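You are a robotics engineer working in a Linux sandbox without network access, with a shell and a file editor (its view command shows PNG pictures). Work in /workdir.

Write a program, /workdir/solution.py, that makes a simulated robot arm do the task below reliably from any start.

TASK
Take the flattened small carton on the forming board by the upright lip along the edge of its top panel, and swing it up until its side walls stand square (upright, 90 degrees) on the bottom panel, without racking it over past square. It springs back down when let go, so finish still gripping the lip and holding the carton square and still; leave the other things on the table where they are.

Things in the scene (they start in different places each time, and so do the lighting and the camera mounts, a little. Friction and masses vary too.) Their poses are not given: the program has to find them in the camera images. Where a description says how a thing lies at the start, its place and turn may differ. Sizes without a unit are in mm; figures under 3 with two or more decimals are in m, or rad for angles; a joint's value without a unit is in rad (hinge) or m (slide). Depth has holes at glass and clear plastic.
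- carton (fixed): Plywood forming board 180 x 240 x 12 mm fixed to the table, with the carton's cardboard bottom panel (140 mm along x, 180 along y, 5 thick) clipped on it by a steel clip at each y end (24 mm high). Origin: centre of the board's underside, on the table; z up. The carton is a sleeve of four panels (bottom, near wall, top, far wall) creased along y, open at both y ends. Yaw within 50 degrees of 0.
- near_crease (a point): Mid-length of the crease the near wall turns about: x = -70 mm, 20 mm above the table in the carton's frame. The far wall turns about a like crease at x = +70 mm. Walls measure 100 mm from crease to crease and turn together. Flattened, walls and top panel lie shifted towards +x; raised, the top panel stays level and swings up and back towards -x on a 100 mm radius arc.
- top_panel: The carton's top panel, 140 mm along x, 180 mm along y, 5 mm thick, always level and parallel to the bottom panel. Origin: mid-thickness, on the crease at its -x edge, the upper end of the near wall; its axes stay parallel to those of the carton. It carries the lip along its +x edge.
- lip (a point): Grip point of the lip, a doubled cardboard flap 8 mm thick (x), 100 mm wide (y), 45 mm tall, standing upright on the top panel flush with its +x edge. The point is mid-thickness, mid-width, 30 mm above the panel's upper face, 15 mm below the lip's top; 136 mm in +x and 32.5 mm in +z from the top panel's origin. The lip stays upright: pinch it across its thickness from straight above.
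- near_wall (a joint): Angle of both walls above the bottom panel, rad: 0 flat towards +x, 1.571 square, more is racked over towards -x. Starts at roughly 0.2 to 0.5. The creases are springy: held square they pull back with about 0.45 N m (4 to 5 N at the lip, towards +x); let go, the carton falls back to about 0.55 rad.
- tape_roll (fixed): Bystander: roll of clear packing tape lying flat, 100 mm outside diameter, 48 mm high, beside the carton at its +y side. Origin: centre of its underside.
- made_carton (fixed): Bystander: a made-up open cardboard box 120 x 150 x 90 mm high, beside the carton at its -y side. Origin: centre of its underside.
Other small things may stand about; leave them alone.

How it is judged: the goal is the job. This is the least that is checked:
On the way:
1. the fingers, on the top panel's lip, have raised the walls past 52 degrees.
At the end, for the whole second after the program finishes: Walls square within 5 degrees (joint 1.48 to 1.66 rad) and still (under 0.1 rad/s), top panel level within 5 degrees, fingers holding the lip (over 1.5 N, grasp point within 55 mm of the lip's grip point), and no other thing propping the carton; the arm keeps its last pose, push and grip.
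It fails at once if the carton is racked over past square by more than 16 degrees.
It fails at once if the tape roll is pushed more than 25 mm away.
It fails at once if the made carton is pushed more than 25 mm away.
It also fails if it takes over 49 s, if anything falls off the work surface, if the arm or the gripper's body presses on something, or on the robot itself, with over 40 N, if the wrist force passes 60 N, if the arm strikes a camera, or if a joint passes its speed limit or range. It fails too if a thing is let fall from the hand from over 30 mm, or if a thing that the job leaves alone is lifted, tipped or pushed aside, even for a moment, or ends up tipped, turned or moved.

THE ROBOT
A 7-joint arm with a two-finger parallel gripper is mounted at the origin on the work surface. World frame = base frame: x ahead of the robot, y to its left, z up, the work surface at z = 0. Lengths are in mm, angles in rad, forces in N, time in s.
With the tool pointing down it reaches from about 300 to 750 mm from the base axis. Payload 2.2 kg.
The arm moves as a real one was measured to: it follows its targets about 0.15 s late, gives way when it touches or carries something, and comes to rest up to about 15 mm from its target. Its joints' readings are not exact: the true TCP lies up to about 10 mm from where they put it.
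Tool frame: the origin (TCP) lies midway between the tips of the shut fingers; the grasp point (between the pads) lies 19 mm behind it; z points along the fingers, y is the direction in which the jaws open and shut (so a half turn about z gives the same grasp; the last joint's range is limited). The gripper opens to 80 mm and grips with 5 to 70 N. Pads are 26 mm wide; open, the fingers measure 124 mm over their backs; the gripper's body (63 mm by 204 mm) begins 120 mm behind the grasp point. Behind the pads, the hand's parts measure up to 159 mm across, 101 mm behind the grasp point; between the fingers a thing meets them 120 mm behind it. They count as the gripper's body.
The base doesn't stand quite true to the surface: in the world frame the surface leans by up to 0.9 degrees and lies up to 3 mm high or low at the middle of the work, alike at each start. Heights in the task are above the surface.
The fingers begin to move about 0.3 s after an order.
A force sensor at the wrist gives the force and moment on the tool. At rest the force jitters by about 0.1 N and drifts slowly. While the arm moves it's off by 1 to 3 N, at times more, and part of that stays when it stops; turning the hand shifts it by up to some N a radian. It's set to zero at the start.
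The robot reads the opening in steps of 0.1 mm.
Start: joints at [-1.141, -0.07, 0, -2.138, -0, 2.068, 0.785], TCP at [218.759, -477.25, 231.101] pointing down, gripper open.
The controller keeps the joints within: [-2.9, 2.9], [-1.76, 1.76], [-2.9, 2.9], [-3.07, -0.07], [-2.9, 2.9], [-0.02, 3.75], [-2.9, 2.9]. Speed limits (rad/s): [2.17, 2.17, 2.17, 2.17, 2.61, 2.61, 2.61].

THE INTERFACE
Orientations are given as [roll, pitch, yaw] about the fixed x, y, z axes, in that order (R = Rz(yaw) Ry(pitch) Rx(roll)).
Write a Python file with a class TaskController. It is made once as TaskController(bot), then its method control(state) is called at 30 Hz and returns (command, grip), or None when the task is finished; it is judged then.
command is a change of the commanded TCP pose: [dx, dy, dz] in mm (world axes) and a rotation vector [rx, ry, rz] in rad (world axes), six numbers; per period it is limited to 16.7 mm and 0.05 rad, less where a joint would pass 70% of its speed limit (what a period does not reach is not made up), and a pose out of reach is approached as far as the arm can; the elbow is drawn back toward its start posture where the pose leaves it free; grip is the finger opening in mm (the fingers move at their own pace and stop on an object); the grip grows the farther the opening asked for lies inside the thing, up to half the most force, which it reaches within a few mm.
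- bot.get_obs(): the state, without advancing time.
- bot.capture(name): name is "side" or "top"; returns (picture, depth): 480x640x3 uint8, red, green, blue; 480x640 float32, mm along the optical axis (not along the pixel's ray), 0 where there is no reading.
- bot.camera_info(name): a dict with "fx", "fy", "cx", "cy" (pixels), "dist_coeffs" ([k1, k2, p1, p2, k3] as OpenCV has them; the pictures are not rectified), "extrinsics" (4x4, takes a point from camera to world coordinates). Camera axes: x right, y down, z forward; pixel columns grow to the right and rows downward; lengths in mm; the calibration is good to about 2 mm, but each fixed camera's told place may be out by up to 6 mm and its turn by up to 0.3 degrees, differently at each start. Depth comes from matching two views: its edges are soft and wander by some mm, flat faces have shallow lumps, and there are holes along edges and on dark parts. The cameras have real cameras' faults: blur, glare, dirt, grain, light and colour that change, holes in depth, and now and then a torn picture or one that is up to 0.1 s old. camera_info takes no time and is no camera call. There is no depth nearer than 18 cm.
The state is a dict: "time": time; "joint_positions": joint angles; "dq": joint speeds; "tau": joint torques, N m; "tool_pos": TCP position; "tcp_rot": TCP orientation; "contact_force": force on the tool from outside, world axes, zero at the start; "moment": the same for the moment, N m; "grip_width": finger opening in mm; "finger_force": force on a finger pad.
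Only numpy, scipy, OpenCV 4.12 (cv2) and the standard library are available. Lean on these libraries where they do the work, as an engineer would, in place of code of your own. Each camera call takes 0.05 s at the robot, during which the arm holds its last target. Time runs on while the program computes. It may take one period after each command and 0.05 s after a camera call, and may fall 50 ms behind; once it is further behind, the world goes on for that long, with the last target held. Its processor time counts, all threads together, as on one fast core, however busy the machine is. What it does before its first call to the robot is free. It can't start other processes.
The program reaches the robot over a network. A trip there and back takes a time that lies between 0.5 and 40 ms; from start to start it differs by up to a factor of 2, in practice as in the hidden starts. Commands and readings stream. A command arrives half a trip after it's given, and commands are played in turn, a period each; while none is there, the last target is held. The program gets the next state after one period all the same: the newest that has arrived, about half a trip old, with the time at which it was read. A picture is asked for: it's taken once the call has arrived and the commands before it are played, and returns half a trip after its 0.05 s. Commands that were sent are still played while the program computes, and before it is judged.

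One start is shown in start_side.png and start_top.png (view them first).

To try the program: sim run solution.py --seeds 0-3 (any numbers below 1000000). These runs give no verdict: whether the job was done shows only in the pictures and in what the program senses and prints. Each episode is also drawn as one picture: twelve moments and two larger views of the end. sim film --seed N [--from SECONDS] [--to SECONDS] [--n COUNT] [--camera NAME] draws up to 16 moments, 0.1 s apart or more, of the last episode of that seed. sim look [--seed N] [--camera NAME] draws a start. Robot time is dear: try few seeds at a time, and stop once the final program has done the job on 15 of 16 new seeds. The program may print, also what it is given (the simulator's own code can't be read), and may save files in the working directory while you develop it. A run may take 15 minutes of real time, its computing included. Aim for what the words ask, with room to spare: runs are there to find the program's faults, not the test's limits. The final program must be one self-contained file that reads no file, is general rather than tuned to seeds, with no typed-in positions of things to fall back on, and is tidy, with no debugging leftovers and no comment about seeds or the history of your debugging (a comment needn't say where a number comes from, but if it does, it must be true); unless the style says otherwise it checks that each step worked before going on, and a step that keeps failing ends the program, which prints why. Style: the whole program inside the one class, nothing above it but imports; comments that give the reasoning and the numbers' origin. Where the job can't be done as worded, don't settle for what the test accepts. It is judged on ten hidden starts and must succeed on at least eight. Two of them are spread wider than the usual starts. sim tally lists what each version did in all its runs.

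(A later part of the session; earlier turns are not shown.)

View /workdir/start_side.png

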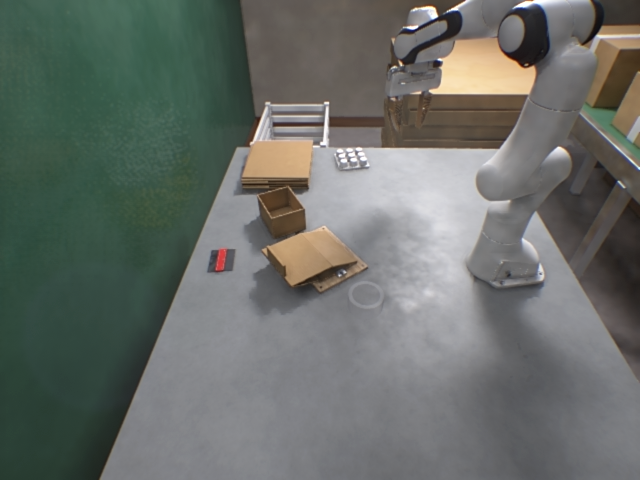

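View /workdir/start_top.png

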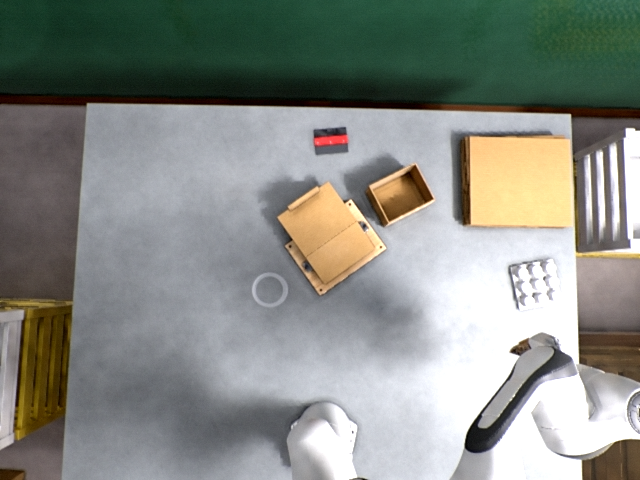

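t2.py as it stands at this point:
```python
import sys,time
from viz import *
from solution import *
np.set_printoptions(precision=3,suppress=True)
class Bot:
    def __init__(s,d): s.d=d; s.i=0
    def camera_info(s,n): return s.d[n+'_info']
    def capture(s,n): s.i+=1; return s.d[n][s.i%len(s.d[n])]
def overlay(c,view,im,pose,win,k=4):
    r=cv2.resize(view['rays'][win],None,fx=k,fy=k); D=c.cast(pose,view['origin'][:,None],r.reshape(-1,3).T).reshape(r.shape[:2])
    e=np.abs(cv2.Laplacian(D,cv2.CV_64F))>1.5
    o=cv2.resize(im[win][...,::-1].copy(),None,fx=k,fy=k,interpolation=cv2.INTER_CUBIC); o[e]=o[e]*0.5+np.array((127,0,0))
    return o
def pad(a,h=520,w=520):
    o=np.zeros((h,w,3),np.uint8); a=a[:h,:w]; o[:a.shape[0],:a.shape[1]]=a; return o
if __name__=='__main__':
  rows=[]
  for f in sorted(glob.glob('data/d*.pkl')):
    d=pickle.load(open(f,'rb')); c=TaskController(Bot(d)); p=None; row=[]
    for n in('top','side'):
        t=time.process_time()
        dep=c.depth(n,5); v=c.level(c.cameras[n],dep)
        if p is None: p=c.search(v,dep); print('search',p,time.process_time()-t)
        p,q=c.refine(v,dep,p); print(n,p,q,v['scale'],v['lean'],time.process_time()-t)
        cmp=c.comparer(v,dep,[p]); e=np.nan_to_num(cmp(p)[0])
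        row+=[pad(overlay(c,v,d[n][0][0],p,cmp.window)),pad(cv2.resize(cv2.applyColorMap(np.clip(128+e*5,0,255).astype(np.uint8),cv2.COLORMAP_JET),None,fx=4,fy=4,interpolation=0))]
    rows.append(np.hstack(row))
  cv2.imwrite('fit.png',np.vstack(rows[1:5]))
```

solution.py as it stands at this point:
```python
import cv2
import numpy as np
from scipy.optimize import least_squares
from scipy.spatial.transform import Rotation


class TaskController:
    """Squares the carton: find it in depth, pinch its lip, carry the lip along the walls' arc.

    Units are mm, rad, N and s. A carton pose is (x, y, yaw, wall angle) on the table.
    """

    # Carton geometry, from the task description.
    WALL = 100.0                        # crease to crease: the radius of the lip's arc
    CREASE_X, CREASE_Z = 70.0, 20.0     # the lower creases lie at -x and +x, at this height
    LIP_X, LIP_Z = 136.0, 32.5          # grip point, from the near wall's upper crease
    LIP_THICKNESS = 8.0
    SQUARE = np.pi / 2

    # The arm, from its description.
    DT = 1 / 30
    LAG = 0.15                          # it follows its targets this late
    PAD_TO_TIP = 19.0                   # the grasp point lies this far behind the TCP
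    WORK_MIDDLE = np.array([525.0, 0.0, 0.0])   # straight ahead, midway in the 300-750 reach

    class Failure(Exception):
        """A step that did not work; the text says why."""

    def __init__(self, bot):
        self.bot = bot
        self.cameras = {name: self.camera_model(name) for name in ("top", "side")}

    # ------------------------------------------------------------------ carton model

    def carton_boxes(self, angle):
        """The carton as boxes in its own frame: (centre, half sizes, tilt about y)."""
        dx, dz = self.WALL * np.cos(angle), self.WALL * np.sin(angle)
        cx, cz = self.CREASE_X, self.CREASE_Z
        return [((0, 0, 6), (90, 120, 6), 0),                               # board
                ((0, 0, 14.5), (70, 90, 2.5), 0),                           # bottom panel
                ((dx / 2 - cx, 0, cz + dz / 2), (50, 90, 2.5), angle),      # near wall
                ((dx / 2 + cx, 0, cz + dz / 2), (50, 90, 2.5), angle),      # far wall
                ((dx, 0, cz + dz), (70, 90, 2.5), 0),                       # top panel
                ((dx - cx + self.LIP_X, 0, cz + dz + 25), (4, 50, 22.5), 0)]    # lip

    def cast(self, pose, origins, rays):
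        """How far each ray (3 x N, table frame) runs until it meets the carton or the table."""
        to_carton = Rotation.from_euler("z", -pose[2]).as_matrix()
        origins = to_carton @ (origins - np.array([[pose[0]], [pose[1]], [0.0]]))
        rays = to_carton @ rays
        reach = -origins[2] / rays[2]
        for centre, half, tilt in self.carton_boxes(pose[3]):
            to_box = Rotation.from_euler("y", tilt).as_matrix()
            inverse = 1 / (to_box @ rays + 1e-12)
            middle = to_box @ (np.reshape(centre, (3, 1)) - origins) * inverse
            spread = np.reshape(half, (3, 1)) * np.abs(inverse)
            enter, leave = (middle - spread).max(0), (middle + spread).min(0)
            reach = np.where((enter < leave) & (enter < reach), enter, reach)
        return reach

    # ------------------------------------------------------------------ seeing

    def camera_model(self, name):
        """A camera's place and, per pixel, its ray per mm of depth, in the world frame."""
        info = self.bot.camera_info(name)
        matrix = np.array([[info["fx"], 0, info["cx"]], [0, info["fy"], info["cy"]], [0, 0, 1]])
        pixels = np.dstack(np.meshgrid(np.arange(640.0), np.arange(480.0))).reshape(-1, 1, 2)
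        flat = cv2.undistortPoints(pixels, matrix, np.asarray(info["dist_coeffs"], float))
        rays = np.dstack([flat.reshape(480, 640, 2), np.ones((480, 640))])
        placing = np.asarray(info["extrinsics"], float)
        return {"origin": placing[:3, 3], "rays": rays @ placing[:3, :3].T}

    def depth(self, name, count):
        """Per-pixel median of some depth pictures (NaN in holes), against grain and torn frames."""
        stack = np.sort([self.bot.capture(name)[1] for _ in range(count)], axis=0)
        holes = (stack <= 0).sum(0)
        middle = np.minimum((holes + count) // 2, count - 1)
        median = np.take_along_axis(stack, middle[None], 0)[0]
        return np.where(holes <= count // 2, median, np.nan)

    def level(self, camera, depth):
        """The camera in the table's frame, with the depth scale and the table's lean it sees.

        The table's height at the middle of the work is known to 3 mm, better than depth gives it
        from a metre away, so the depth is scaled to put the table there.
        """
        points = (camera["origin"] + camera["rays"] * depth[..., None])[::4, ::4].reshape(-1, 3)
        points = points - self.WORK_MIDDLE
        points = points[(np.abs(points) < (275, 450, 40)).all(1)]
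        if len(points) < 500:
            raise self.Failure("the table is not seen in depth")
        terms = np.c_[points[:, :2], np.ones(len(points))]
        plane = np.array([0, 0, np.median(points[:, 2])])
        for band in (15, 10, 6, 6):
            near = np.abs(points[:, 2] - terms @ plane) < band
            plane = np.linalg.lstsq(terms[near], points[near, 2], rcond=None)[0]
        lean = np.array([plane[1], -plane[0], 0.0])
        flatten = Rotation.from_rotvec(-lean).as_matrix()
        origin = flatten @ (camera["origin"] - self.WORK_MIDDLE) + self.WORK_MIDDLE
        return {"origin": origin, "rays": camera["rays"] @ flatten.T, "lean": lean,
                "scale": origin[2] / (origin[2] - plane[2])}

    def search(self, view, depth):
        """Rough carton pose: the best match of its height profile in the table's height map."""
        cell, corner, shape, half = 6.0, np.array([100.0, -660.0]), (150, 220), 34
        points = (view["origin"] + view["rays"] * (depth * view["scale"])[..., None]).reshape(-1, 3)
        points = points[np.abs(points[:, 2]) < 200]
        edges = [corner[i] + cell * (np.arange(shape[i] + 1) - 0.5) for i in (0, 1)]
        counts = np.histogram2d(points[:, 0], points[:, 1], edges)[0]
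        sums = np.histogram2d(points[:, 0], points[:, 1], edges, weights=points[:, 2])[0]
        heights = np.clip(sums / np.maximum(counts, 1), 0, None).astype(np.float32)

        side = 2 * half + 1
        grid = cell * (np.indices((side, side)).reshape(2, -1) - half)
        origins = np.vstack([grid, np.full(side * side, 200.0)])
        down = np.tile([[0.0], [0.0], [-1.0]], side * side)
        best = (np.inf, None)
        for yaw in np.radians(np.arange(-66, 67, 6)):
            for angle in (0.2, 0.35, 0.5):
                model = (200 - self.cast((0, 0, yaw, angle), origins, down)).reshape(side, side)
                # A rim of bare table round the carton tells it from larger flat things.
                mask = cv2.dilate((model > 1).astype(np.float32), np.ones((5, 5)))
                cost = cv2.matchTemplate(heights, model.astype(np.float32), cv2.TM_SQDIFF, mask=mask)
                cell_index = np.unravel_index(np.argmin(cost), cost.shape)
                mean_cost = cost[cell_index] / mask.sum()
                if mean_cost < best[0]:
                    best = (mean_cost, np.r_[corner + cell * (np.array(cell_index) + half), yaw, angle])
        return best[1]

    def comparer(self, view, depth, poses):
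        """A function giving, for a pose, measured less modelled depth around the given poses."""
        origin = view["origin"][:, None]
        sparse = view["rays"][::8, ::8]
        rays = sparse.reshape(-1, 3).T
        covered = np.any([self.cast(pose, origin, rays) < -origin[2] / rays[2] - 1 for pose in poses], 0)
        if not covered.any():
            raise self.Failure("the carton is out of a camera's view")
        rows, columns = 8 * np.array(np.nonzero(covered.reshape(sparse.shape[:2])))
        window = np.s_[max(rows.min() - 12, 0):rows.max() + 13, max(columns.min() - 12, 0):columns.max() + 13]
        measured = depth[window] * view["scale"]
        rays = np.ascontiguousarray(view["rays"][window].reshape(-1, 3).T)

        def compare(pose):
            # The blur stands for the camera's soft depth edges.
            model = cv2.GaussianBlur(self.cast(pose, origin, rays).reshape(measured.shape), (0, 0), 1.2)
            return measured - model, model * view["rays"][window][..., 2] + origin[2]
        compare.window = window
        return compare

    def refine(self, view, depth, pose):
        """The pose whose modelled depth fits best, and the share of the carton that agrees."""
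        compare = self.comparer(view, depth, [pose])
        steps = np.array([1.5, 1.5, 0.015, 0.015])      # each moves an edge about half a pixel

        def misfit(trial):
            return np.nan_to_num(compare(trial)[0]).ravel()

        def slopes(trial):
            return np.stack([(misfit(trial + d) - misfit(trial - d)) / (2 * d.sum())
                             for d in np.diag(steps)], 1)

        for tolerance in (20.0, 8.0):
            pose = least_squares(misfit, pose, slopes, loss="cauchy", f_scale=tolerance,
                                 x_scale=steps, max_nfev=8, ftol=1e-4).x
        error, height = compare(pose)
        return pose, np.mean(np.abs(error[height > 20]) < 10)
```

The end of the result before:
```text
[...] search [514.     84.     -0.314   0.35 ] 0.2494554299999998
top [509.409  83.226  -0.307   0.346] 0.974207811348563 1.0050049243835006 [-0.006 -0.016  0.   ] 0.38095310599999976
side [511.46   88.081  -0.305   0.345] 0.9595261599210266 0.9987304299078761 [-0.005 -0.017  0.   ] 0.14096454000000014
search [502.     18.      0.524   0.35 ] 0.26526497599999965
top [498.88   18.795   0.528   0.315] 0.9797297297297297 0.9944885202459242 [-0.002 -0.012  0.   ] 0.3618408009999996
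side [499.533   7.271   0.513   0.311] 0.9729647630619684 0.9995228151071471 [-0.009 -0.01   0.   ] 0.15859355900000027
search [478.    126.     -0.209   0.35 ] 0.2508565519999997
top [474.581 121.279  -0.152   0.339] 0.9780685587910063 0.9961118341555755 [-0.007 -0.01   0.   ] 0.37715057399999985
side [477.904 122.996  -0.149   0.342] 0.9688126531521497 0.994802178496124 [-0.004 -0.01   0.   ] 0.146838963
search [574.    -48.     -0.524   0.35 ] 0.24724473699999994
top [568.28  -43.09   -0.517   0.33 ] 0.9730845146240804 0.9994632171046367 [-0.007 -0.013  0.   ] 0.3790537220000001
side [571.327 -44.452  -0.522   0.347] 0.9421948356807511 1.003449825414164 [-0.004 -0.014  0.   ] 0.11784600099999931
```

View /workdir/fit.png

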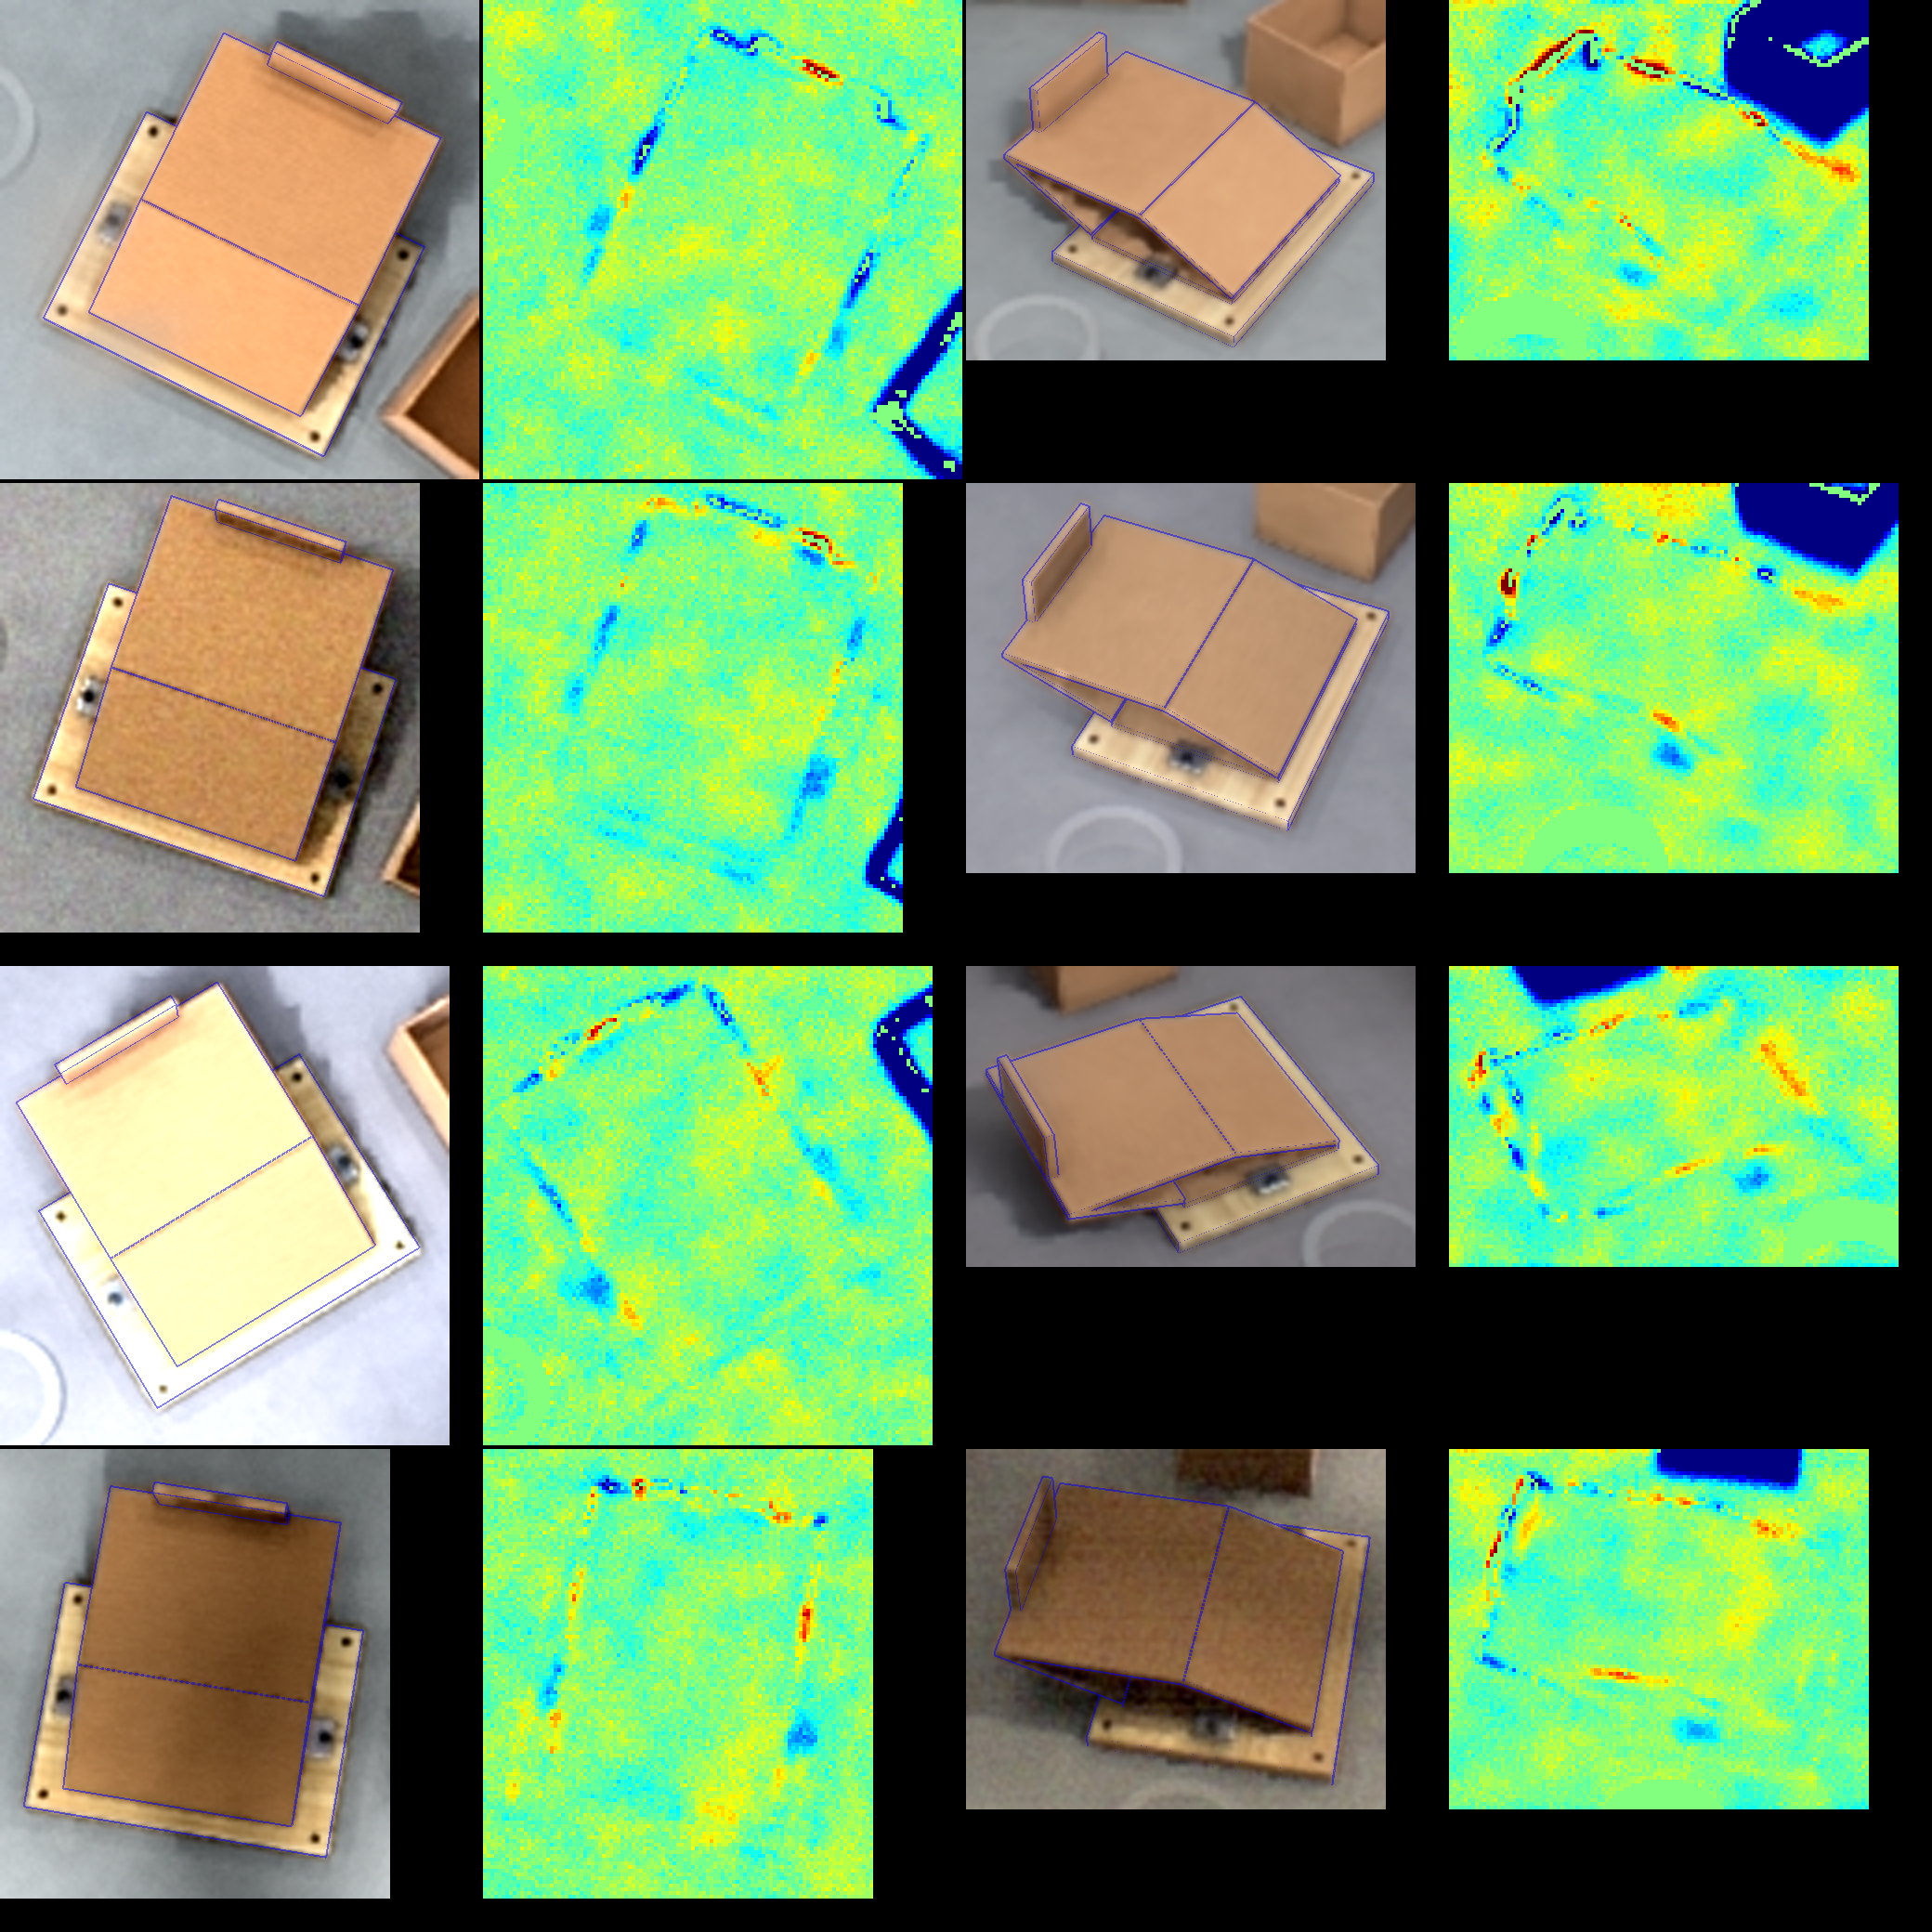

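```bash
cd /workdir; python3 - <<'E'
s=open('solution.py').read()
s=s.replace('''("top", "side")}

''','''("top", "side")}
        self.state = None
        self.grip = 80.0
        self.force_zero = np.zeros(3)
        self.steps = self.job()

    def control(self, state):
        """Runs the job, which is written as a generator that yields one command per period."""
        self.state = state
        try:
            return next(self.steps), self.grip
        except StopIteration:
            return None
        except self.Failure as reason:
            print(f"Stopped at {state['time']:.1f} s: {reason}.")
            return None

    # ------------------------------------------------------------------ the job

    def job(self):
        yield from self.wait(0.3)
        self.find_carton()
        yield from self.take_lip()
        yield from self.swing_to(self.SQUARE)
        for i in range(2):
            yield from self.wait(0.6)
            print('hand', self.hand_angle(), 'seen', self.see_angle(), self.axes.T@self.force())

    def find_carton(self):
        self.views, self.poses = {}, {}
        pose = None
        for name, camera in self.cameras.items():
            depth = self.depth(name, 5)
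            view = self.views[name] = self.level(camera, depth)
            if pose is None:
                pose = self.search(view, depth)
            pose, share = self.refine(view, depth, pose)
            self.poses[name] = pose
            print(name,pose,share)
        self.pose = np.mean(list(self.poses.values()), 0)
        self.lean = Rotation.from_rotvec(np.mean([view["lean"] for view in self.views.values()], 0))
        self.axes = (self.lean * Rotation.from_euler("z", self.pose[2])).as_matrix()

    def lip_point(self, angle):
        origin = self.lean.apply(np.r_[self.pose[:2], 0] - self.WORK_MIDDLE) + self.WORK_MIDDLE
        centre = np.array([self.LIP_X - self.CREASE_X, 0, self.CREASE_Z + self.LIP_Z])
        return origin + self.axes @ centre + self.WALL * self.radial(angle)

    def radial(self, angle):
        return self.axes @ (np.cos(angle), 0, np.sin(angle))

    def take_lip(self):
        up = self.axes[:, 2]
        grasp = self.lip_point(self.pose[3]) - (self.PAD_TO_TIP - 3) * up
        yaw = self.pose[2] + np.pi / 2
        self.hand_rotation = self.lean * Rotation.from_euler("xyz", (np.pi, 0, yaw))
        turn = yaw - self.state["tcp_rot"][2]
        self.grip = 60.0
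        yield from self.glide(grasp + 130 * up - self.state["tool_pos"], (0, 0, turn), 4.5)
        yield from self.glide(-70 * up, (0, 0, 0), 1.0)
        yield from self.settle(grasp + 60 * up)
        yield from self.glide(-60 * up, (0, 0, 0), 1.5)
        yield from self.settle(grasp)
        yield from self.tare()
        print('before', self.state['time'], self.see_angle(), self.axes.T@(self.state['tool_pos']-grasp))
        for _ in range(120):
            self.grip = max(self.grip - 25 * self.DT, 0)
            across = self.axes[:, 0]
            yield np.r_[across * (across @ self.force()) * 1.5 * self.DT, 0, 0, 0]
        self.held_angle = self.see_angle()[0]
        self.held_at = self.state["tool_pos"]
        print('held', self.state['time'], self.held_angle, self.axes.T@(self.held_at-grasp), self.state['grip_width'], self.state['finger_force'])

    def hand_angle(self):
        moved = self.axes.T @ (self.state["tool_pos"] - self.held_at) / self.WALL
        return np.arctan2(np.sin(self.held_angle) + moved[2], np.cos(self.held_angle) + moved[0])

    def swing_to(self, goal):
        start = angle = self.hand_angle()
        for share in self.profile(6.0):
            step = self.radial(start + share * (goal - start)) - self.radial(angle)
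            angle = start + share * (goal - start)
            yield np.r_[self.WALL * step + self.give(), 0, 0, 0]
        for _ in range(90):
            angle = self.hand_angle()
            yield np.r_[self.radial(angle + np.pi / 2) * self.WALL * (goal - angle) * 1.5 * self.DT + self.give(), 0, 0, 0]

    def give(self):
        tangent = self.radial(self.hand_angle() + np.pi / 2)
        force = self.force()
        return (force - tangent * (tangent @ force)) * 1.5 * self.DT

    # ------------------------------------------------------------------ moving

    def force(self):
        return self.state["contact_force"] - self.force_zero

    def wait(self, seconds):
        for _ in range(round(seconds / self.DT)):
            yield np.zeros(6)

    def tare(self):
        readings = []
        for command in self.wait(0.5):
            yield command
            readings.append(self.state["contact_force"])
        self.force_zero = np.mean(readings[-6:], 0)

    def profile(self, seconds):
        count = max(round(seconds / self.DT), 1)
        return (1 - np.cos(np.pi * np.arange(1, count + 1) / count)) / 2

    def glide(self, shift, turn, seconds):
        for share in np.diff(self.profile(seconds), prepend=0):
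            yield share * np.r_[shift, turn]

    def settle(self, goal):
        yield from self.wait(0.3)
        for _ in range(60):
            offset = goal - self.state["tool_pos"]
            twist = (self.hand_rotation * Rotation.from_euler("xyz", self.state["tcp_rot"]).inv()).as_rotvec()
            if np.linalg.norm(offset) < 1.5 and np.linalg.norm(twist) < 0.01:
                return
            yield np.r_[offset, twist] * 2.0 * self.DT

''',1)
s+='''
    def see_angle(self):
        view, pose = self.views["side"], self.poses["side"]
        depth = self.depth("side", 3)
        best = self.SQUARE / 2 + 0.2
        compare = self.comparer(view, depth, [np.r_[pose[:3], a] for a in (0.1, 1.0, 1.9)])
        def cost(angle):
            return np.nansum(np.log1p((np.minimum(np.abs(compare(np.r_[pose[:3], angle])[0]), 40) / 8) ** 2))
        for step, count in ((0.1, 9), (0.02, 5), (0.005, 4)):
            best = min(best + step * np.arange(-count, count + 1), key=cost)
        error, height = compare(np.r_[pose[:3], best])
        return best, np.mean(np.abs(error[height > 20]) < 10)
'''
open('solution.py','w').write(s)
E
cat > mkdbg.sh <<'E'
sed 's/^class TaskController/class Base/' solution.py > dbg.py
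cat >> dbg.py <<'F'

import pickle,time as _t
np.set_printoptions(precision=3,suppress=True)
class Rec:
    def __init__(s,b): s.b=b; s.caps=[]
    def camera_info(s,n): return s.b.camera_info(n)
    def get_obs(s): return s.b.get_obs()
    def capture(s,n):
        r=s.b.capture(n); s.caps.append((n,s.t,r)); return r
class TaskController(Base):
    def __init__(s,bot):
        s.log=[]; super().__init__(Rec(bot))
    def control(s,st):
        s.bot.t=st['time']
        r=super().control(st); s.log.append((st,r,s.force_zero))
        if r is None:
            for i in range(3): s.bot.capture('side')
            s.bot.capture('top')
            nm='/workdir/logs/%d_%d.pkl'%(s.pose[0],s.pose[1]) if hasattr(s,'pose') else '/workdir/logs/fail%d.pkl'%(_t.time_ns()%1000)
            print(nm)
            pickle.dump(dict(log=s.log,caps=s.bot.caps,axes=getattr(s,'axes',None),poses=getattr(s,'poses',None),info={n:s.bot.camera_info(n) for n in('top','side')}),open(nm,'wb'))
        return r
F
E
mkdir -p logs; sh mkdbg.sh; sim run dbg.py --seeds 0,3; ls pics
```

```text
seed 0: ran (28.17 s, 0.7 s of it while the program computed)
  peaks (forces smoothed over 0.04 s; joint_speed as a share of its limit): {'wrist_N': 4.91, 'joint_speed': 0.17}
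  printed:
    top [533.683 -70.236  -0.464   0.473] 0.9656667244667938
    side [525.814 -66.937  -0.477   0.463] 0.9254373386865501
    before 11.6417 (np.float64(0.4653981633974482), np.float64(0.8804129624318898)) [ 0.557  0.174 -0.293]
    held 15.825 0.49039816339744824 [6.128 0.239 1.425] 6.678 34.97284672125659
    hand 1.5704020326637558 seen (np.float64(1.5653981633974483), np.float64(0.8047574915044795)) [ 5.281  0.051 -0.083]
    hand 1.570424865186035 seen (np.float64(1.5653981633974483), np.float64(0.8050664195242508)) [5.151 0.123 0.051]
    /workdir/logs/529_-68.pkl
seed 3: ran (27.95 s, 0.55 s of it while the program computed)
  peaks (forces smoothed over 0.04 s; joint_speed as a share of its limit): {'wrist_N': 5.0, 'joint_speed': 0.18}
  printed:
    top [535.526 -95.224  -0.329   0.344] 0.9649027095835606
    side [537.61  -98.211  -0.336   0.345] 0.9346618752041816
    before 11.4 (np.float64(0.34539816339744817), np.float64(0.8922976501305483)) [ 0.56   0.09  -0.258]
    held 15.5833 0.3553981633974481 [3.269 0.128 0.801] 6.678 34.96428000408969
    hand 1.5705633017451608 seen (np.float64(1.6003981633974484), np.float64(0.7727272727272727)) [5.349 0.155 0.107]
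    hand 1.5703946204299981 seen (np.float64(1.6003981633974484), np.float64(0.7655122655122655)) [ 5.212  0.21  -0.033]
    /workdir/logs/536_-96.pkl
seed 0 drawn, picture: /workdir/pics/film_8_0.png
seed 3 drawn, picture: /workdir/pics/film_8_3.png
2 run
film_8_0.png
film_8_3.png
```

View /workdir/pics/film_8_3.png

```bash
cd /workdir; cat > lg.py <<'E'
import pickle,sys,numpy as np
np.set_printoptions(precision=2,suppress=True,linewidth=200)
d=pickle.load(open(sys.argv[1],'rb')); A=d['axes']; n=int(sys.argv[2]); t0=float(sys.argv[3]) if len(sys.argv)>3 else 0; t1=float(sys.argv[4]) if len(sys.argv)>4 else 99
c=d['log'][0][0]['tool_pos'].copy()
for i,(s,r,z) in enumerate(d['log']):
    if r is not None: c=c+r[0][:3]
    if i%n==0 and t0<s['time']<t1: print('%.2f'%s['time'],A.T@s['tool_pos'],'cmd-p',A.T@(c-s['tool_pos']),'F',A.T@(s['contact_force']-z),'M',A.T@s['moment'],np.degrees(s['tcp_rot']),'%.1f %.1f'%(s['grip_width'],s['finger_force']))
E
python3 lg.py logs/529_-68.pkl 8 4
cat > ov.py <<'E'
from t2 import *
rows=[]
for f in sys.argv[1:]:
    L=pickle.load(open(f,'rb')); caps=L['caps']
    side=[c[2] for c in caps if c[0]=='side']
    d={'side':side[:5],'top':[caps[0][2]],'side_info':L['info']['side'],'top_info':L['info']['top']}
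    c=TaskController(Bot(d)); v=c.level(c.cameras['side'],c.depth('side',5)); d['side']=side[-3:]
    p=np.r_[L['poses']['side'][:3],np.pi/2]; dep=c.depth('side',3)
    cmp=c.comparer(v,dep,[p]); e=np.nan_to_num(cmp(p)[0])
    rows.append(np.vstack([pad(overlay(c,v,side[-1][0],p,cmp.window,5),640,640),pad(cv2.resize(cv2.applyColorMap(np.clip(128+e*5,0,255).astype(np.uint8),cv2.COLORMAP_JET),None,fx=5,fy=5,interpolation=0),640,640)]))
cv2.imwrite('ov.png',np.hstack(rows))
E
python3 ov.py logs/*
```

View /workdir/ov.png

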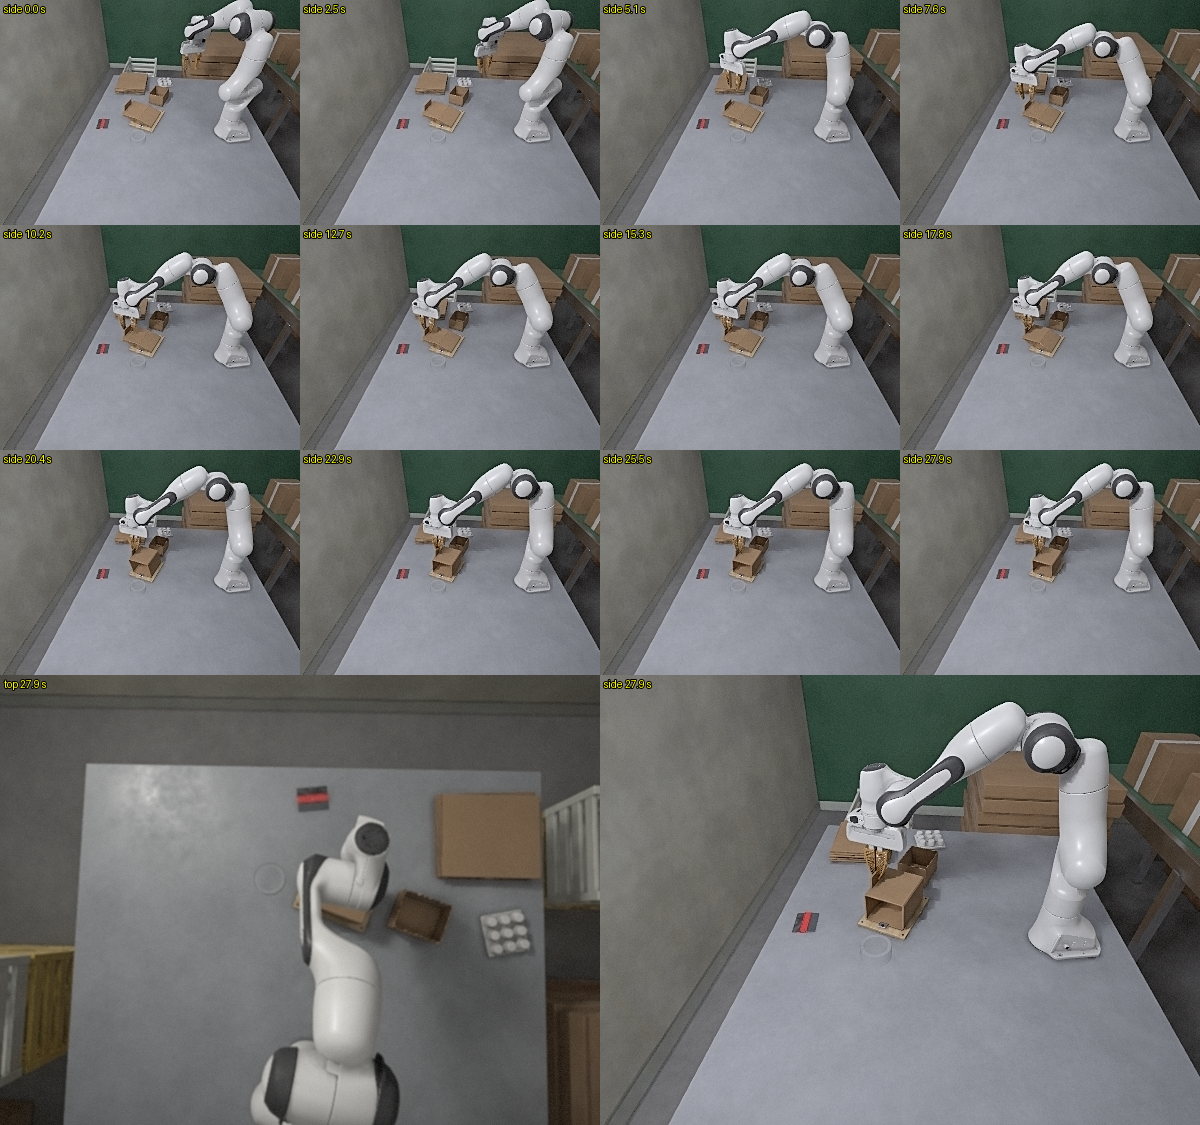

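```text
4.17 [548.47 -30.45 214.31] cmd-p [22.82 29.48 -1.72] F [-0.38 -2.05  0.16] M [-0.11  0.04  0.01] [-179.9     0.05    6.4 ] 60.0 0.0
4.44 [571.81  16.39 212.57] cmd-p [20.54 26.18 -1.58] F [-0.76 -1.43 -0.11] M [-0.15  0.05  0.02] [-179.86   -0.71   17.86] 60.0 0.0
4.71 [594.89  58.84 210.5 ] cmd-p [16.58 23.26 -0.96] F [-0.76 -2.31  0.33] M [-0.16  0.06  0.02] [179.54  -1.21  28.75] 60.0 0.0
4.97 [615.47  96.93 208.52] cmd-p [12.51 19.32 -0.24] F [-0.25 -1.98 -0.14] M [-0.18  0.06  0.02] [178.94  -1.49  38.6 ] 60.0 0.0
5.24 [630.88 128.97 207.39] cmd-p [10.46 14.88 -0.11] F [ 0.12 -2.27  0.25] M [-0.18  0.04  0.02] [178.85  -1.37  47.02] 60.0 0.0
5.51 [643.1  154.76 206.19] cmd-p [7.95 9.18 0.35] F [-0.51 -2.36  0.32] M [-0.19  0.02  0.02] [178.89  -1.31  53.76] 60.0 0.0
5.78 [651.87 173.   205.35] cmd-p [4.93 2.84 0.75] F [-0.14 -2.08  0.14] M [-0.19  0.02  0.02] [179.    -1.36  58.57] 60.0 0.0
6.04 [657.32 181.55 204.62] cmd-p [ 1.1  -2.38  1.17] F [-0.14 -1.64  0.14] M [-0.19  0.01  0.03] [179.06  -1.2   61.27] 60.0 0.0
6.31 [659.02 181.11 202.85] cmd-p [ -0.59  -1.94 -11.3 ] F [-0.85 -2.28  0.21] M [-0.21  0.03  0.02] [179.1   -0.74  62.02] 60.0 0.0
6.58 [655.69 178.84 185.1 ] cmd-p [  2.73   0.33 -21.4 ] F [-0.82 -2.44  0.49] M [-0.18 -0.03  0.02] [-179.53   -0.04   62.13] 60.0 0.0
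6.84 [654.5  178.12 154.61] cmd-p [  3.92   1.05 -13.94] F [ 0.11 -1.94  0.2 ] M [-0.17 -0.07  0.02] [-178.77    0.31   62.2 ] 60.0 0.0
7.11 [655.2  177.44 136.39] cmd-p [ 3.22  1.73 -0.41] F [-0.78 -1.65 -0.24] M [-0.16 -0.06  0.02] [-178.89    0.52   62.28] 60.0 0.0
7.38 [656.15 176.78 135.14] cmd-p [2.58 2.71 0.95] F [-0.18 -1.69  0.06] M [-0.16 -0.05  0.02] [-179.09    0.76   62.36] 60.0 0.0
7.64 [658.25 177.87 135.23] cmd-p [1.27 2.7  1.33] F [-0.41 -1.84  0.09] M [-0.15 -0.05  0.02] [-179.46    0.57   62.53] 60.0 0.0
7.91 [660.69 179.6  133.64] cmd-p [-1.9   1.09  3.72] F [-0.53 -1.59  0.17] M [-0.16 -0.03  0.02] [179.96   0.22  62.83] 60.0 0.0
8.18 [660.34 179.69 134.5 ] cmd-p [-2.77  0.7   4.05] F [-0.56 -1.72  0.07] M [-0.18 -0.01  0.02] [179.59   0.07  62.98] 60.0 0.0
8.44 [658.75 179.2  135.97] cmd-p [-1.39  1.13  0.12] F [-0.66 -2.08  0.22] M [-0.18 -0.    0.02] [179.39   0.05  63.02] 60.0 0.0
8.71 [657.38 178.65 131.95] cmd-p [-0.03  1.68 -6.49] F [-0.11 -2.23  0.57] M [-0.17 -0.    0.01] [179.37   0.06  63.03] 60.0 0.0
8.97 [654.33 177.61 121.83] cmd-p [  3.02   2.71 -12.09] F [-0.2  -2.49  0.71] M [-0.18  0.    0.03] [179.33   0.1   63.03] 60.0 0.0
9.24 [653.41 177.34 105.27] cmd-p [  3.95   2.99 -11.58] F [-0.5  -1.81 -0.17] M [-0.18  0.01  0.02] [179.32   0.08  63.04] 60.0 0.0
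9.51 [653.78 177.52  89.59] cmd-p [ 3.57  2.81 -7.39] F [-0.62 -1.88 -0.22] M [-0.18 -0.    0.02] [179.31   0.06  63.05] 60.0 0.0
9.78 [654.1  177.63  80.45] cmd-p [ 3.25  2.7  -1.77] F [-0.41 -1.97 -0.07] M [-0.19 -0.    0.02] [179.28   0.04  63.05] 60.0 0.0
10.04 [654.46 177.78  79.04] cmd-p [ 2.89  2.55 -0.36] F [-0.5  -2.04  0.32] M [-0.18  0.01  0.02] [179.23   0.01  63.05] 60.0 0.0
10.31 [654.53 177.82  79.01] cmd-p [ 4.92  3.23 -1.95] F [-0.29 -2.11  0.16] M [-0.18  0.01  0.02] [179.22   0.01  63.04] 60.0 0.0
10.57 [654.77 178.01  77.56] cmd-p [ 6.69  3.72 -1.79] F [-0.47 -2.05  0.3 ] M [-0.18  0.01  0.02] [179.2   -0.01  63.03] 60.0 0.0
10.84 [655.08 178.12  76.02] cmd-p [ 8.25  4.19 -0.53] F [-0.41 -1.94  0.1 ] M [-0.18  0.01  0.02] [179.17  -0.03  63.02] 60.0 0.0
11.11 [656.9  178.7   76.28] cmd-p [ 7.77  4.04 -0.88] F [-0.46 -2.13 -0.09] M [-0.19  0.01  0.02] [179.04  -0.07  63.01] 60.0 0.0
11.38 [658.77 179.27  75.75] cmd-p [ 5.9   3.48 -0.35] F [-0.49 -2.2  -0.17] M [-0.19  0.02  0.02] [178.96  -0.1   63.01] 60.0 0.0
11.64 [658.98 179.36  75.69] cmd-p [ 5.68  3.39 -0.29] F [-0.08 -0.09  0.23] M [-0.18  0.02  0.02] [178.95  -0.11  63.02] 60.0 0.0
12.09 [659.   179.35  75.7 ] cmd-p [ 5.7   3.39 -0.3 ] F [0.16 0.21 0.12] M [-0.18  0.02  0.03] [178.95  -0.11  63.02] 60.0 0.0
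12.36 [659.02 179.37  75.7 ] cmd-p [ 5.69  3.37 -0.3 ] F [ 0.13  0.09 -0.13] M [-0.19  0.02  0.02] [178.95  -0.11  63.02] 55.2 0.0
12.62 [659.02 179.37  75.69] cmd-p [ 5.69  3.37 -0.29] F [0.08 0.11 0.05] M [-0.18  0.02  0.02] [178.95  -0.11  63.02] 48.5 0.0
12.89 [659.05 179.39  75.72] cmd-p [ 5.68  3.36 -0.32] F [0.01 0.07 0.06] M [-0.18  0.02  0.02] [178.95  -0.11  63.02] 41.8 0.0
13.16 [659.05 179.37  75.7 ] cmd-p [ 5.71  3.38 -0.3 ] F [0.07 0.05 0.06] M [-0.19  0.02  0.02] [178.95  -0.11  63.02] 35.2 0.0
13.43 [659.06 179.37  75.73] cmd-p [ 5.72  3.37 -0.33] F [0.05 0.1  0.1 ] M [-0.18  0.02  0.02] [178.95  -0.11  63.02] 28.5 0.0
13.69 [659.08 179.37  75.73] cmd-p [ 5.74  3.38 -0.33] F [ 0.6   0.37 -0.02] M [-0.17 -0.18  0.02] [178.95  -0.11  63.02] 21.8 0.4
13.96 [661.66 179.35  76.67] cmd-p [ 3.83  3.4  -1.27] F [1.75 0.05 0.47] M [-0.13 -0.64  0.01] [178.72  -0.13  63.  ] 15.1 1.1
14.22 [664.35 179.42  77.5 ] cmd-p [ 2.15  3.32 -2.1 ] F [2.82 0.51 0.45] M [-0.14 -0.82 -0.  ] [178.46  -0.17  62.99] 8.6 2.1
14.49 [664.52 179.42  77.41] cmd-p [ 2.38  3.32 -2.01] F [0.7  0.11 0.64] M [-0.19 -0.74 -0.07] [178.45  -0.15  63.  ] 6.7 35.0
14.76 [664.51 179.42  77.36] cmd-p [ 2.63  3.32 -1.96] F [0.66 0.09 0.52] M [-0.17 -0.69 -0.06] [178.45  -0.14  63.  ] 6.7 35.0
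15.03 [664.55 179.4   77.41] cmd-p [ 2.77  3.34 -2.01] F [ 0.35 -0.04  0.69] M [-0.17 -0.65 -0.04] [178.44  -0.14  62.99] 6.7 35.0
15.29 [664.55 179.44  77.4 ] cmd-p [ 2.86  3.31 -2.  ] F [0.08 0.12 0.71] M [-0.19 -0.62 -0.04] [178.44  -0.14  62.98] 6.7 35.0
15.56 [664.54 179.43  77.39] cmd-p [ 2.94  3.31 -1.99] F [ 0.14 -0.15  0.79] M [-0.19 -0.6  -0.03] [178.44  -0.14  62.98] 6.7 35.0
15.82 [664.55 179.42  77.4 ] cmd-p [ 2.99  3.32 -1.99] F [ 0.05 -0.03  0.67] M [-0.19 -0.58 -0.04] [178.44  -0.13  62.97] 6.7 35.0
16.27 [664.58 179.43  77.42] cmd-p [ 2.78  3.29 -1.35] F [-0.02 -0.04  0.7 ] M [-0.2  -0.55 -0.03] [178.44  -0.14  62.96] 6.7 35.0
16.54 [664.6  179.45  77.44] cmd-p [1.98 3.21 0.12] F [-0.25 -0.24  0.44] M [-0.23 -0.49 -0.03] [178.44  -0.13  62.96] 6.7 35.0
16.81 [664.61 179.46  77.44] cmd-p [0.53 3.11 2.42] F [-0.69 -0.3   0.1 ] M [-0.28 -0.42 -0.05] [178.43  -0.12  62.97] 6.7 35.0
17.07 [664.64 179.51  77.49] cmd-p [-1.64  2.85  5.35] F [-0.87 -0.57 -0.27] M [-0.37 -0.34 -0.06] [178.43  -0.12  62.97] 6.7 35.0
17.34 [664.72 179.59  77.73] cmd-p [-4.82  2.42  8.57] F [-1.9  -1.29 -2.11] M [-0.55 -0.02 -0.04] [178.4   -0.11  62.98] 6.7 35.0
17.61 [664.23 179.63  78.83] cmd-p [-8.81  1.76 11.04] F [-2.48 -1.28 -2.87] M [-0.63  0.17 -0.05] [178.36  -0.1   63.  ] 6.7 35.0
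17.88 [661.24 179.59  83.81] cmd-p [-10.71   1.3   10.06] F [-0.98 -0.73 -2.57] M [-0.5  -0.11 -0.08] [178.24  -0.12  63.08] 6.7 34.9
18.14 [657.62 179.57  89.1 ] cmd-p [-12.18   1.04   9.15] F [-0.15 -0.98 -1.82] M [-0.43 -0.39 -0.09] [178.13  -0.14  63.15] 6.7 34.9
18.41 [653.63 179.56  94.18] cmd-p [-13.6    0.74   8.64] F [ 0.95 -0.58 -1.35] M [-0.38 -0.59 -0.12] [178.05  -0.16  63.23] 6.6 34.9
18.68 [648.99 179.54  99.28] cmd-p [-14.78   0.65   8.03] F [ 1.76 -0.1  -1.62] M [-0.34 -0.73 -0.15] [177.99  -0.18  63.32] 6.6 34.9
18.94 [643.82 179.55 104.26] cmd-p [-15.74   0.64   7.33] F [ 2.48  0.   -1.3 ] M [-0.34 -0.9  -0.17] [177.95  -0.19  63.43] 6.6 35.0
19.21 [638.07 179.56 108.98] cmd-p [-16.39   0.51   6.48] F [ 2.48 -0.01 -0.87] M [-0.29 -1.03 -0.2 ] [177.94  -0.19  63.56] 6.6 35.0
19.48 [631.92 179.56 113.38] cmd-p [-16.8    0.49   5.42] F [ 3.04 -0.02 -1.07] M [-0.26 -1.19 -0.22] [177.97  -0.19  63.68] 6.6 35.0
19.74 [625.45 179.56 117.24] cmd-p [-16.74   0.62   4.5 ] F [ 3.28  0.09 -0.49] M [-0.23 -1.31 -0.24] [178.03  -0.17  63.81] 6.6 35.0
20.01 [618.91 179.55 120.51] cmd-p [-16.43   0.69   3.56] F [ 3.78  0.5  -0.69] M [-0.18 -1.44 -0.27] [178.13  -0.16  63.95] 6.7 35.0
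20.27 [612.46 179.53 123.19] cmd-p [-15.8    0.84   2.75] F [ 4.34  0.23 -0.53] M [-0.16 -1.55 -0.3 ] [178.25  -0.14  64.08] 6.7 35.0
20.54 [606.8  179.59 125.12] cmd-p [-15.43   1.     2.19] F [ 4.38  0.51 -0.04] M [-0.17 -1.59 -0.34] [178.27  -0.15  64.2 ] 6.7 35.0
20.81 [601.86 179.63 126.54] cmd-p [-15.09   1.14   1.69] F [ 4.16  0.26 -0.11] M [-0.2  -1.63 -0.35] [178.25  -0.15  64.33] 6.7 35.0
21.07 [597.54 179.67 127.56] cmd-p [-14.55   1.23   1.32] F [ 4.83  0.48 -0.16] M [-0.19 -1.63 -0.34] [178.23  -0.15  64.36] 6.7 35.0
21.34 [594.02 179.67 128.23] cmd-p [-13.9    1.42   1.16] F [4.63 0.41 0.07] M [-0.21 -1.64 -0.34] [178.21  -0.15  64.37] 6.7 35.0
21.61 [591.37 179.72 128.69] cmd-p [-13.16   1.57   1.01] F [ 4.59  0.52 -0.35] M [-0.23 -1.66 -0.34] [178.19  -0.14  64.37] 6.7 35.0
21.88 [589.67 179.73 128.91] cmd-p [-12.35   1.72   0.95] F [ 4.76  0.16 -0.26] M [-0.26 -1.66 -0.34] [178.19  -0.14  64.37] 6.7 35.0
22.14 [588.86 179.77 129.  ] cmd-p [-14.76   1.8    1.47] F [ 4.98  0.33 -0.05] M [-0.29 -1.69 -0.33] [178.19  -0.14  64.38] 6.7 35.0
22.41 [585.4  179.8  129.38] cmd-p [-15.67   1.8    1.69] F [ 4.86  0.01 -0.61] M [-0.34 -1.78 -0.33] [178.21  -0.13  64.38] 6.7 35.0
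22.68 [580.96 179.82 129.67] cmd-p [-13.81   1.75   1.42] F [ 5.09 -0.27 -0.84] M [-0.29 -1.75 -0.33] [178.22  -0.12  64.38] 6.7 35.0
22.94 [578.81 179.84 129.74] cmd-p [-12.99   1.83   1.19] F [ 4.94  0.36 -0.52] M [-0.27 -1.76 -0.33] [178.18  -0.12  64.38] 6.7 35.0
23.21 [577.79 179.85 129.76] cmd-p [-12.7    1.87   1.03] F [ 5.07  0.15 -0.52] M [-0.27 -1.75 -0.33] [178.15  -0.12  64.38] 6.7 35.0
23.48 [577.18 179.83 129.74] cmd-p [-12.52   1.94   0.91] F [ 5.25 -0.01 -0.39] M [-0.28 -1.76 -0.32] [178.14  -0.12  64.38] 6.7 35.0
23.74 [576.81 179.84 129.71] cmd-p [-12.41   1.96   0.84] F [ 5.21  0.07 -0.27] M [-0.29 -1.75 -0.33] [178.13  -0.11  64.38] 6.7 35.0
24.01 [576.65 179.85 129.75] cmd-p [-12.4    1.98   0.76] F [ 5.03 -0.1  -0.11] M [-0.28 -1.75 -0.32] [178.12  -0.11  64.38] 6.7 35.0
24.27 [576.52 179.87 129.75] cmd-p [-12.37   1.99   0.67] F [ 5.24  0.03 -0.21] M [-0.28 -1.75 -0.33] [178.12  -0.11  64.39] 6.7 35.0
24.54 [576.47 179.87 129.74] cmd-p [-12.37   1.98   0.63] F [ 5.25  0.05 -0.09] M [-0.27 -1.75 -0.33] [178.11  -0.1   64.39] 6.7 35.0
24.81 [576.42 179.85 129.75] cmd-p [-12.37   2.01   0.59] F [ 5.11 -0.02 -0.1 ] M [-0.28 -1.75 -0.33] [178.11  -0.1   64.39] 6.7 35.0
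25.07 [576.4  179.85 129.74] cmd-p [-12.36   2.03   0.58] F [ 5.25 -0.04 -0.01] M [-0.28 -1.75 -0.33] [178.1   -0.1   64.39] 6.7 35.0
25.34 [576.37 179.87 129.72] cmd-p [-12.33   2.02   0.6 ] F [ 5.12  0.07 -0.04] M [-0.28 -1.75 -0.32] [178.11  -0.1   64.39] 6.7 35.0
25.61 [576.38 179.86 129.74] cmd-p [-12.34   2.02   0.58] F [ 5.28  0.05 -0.08] M [-0.27 -1.75 -0.32] [178.1   -0.1   64.39] 6.7 35.0
26.06 [576.38 179.85 129.74] cmd-p [-12.34   2.03   0.59] F [ 5.19 -0.07  0.08] M [-0.27 -1.75 -0.31] [178.1   -0.09  64.38] 6.7 35.0
26.32 [576.4  179.85 129.74] cmd-p [-12.36   2.03   0.58] F [ 5.09 -0.08 -0.03] M [-0.28 -1.74 -0.31] [178.1   -0.09  64.38] 6.7 35.0
```

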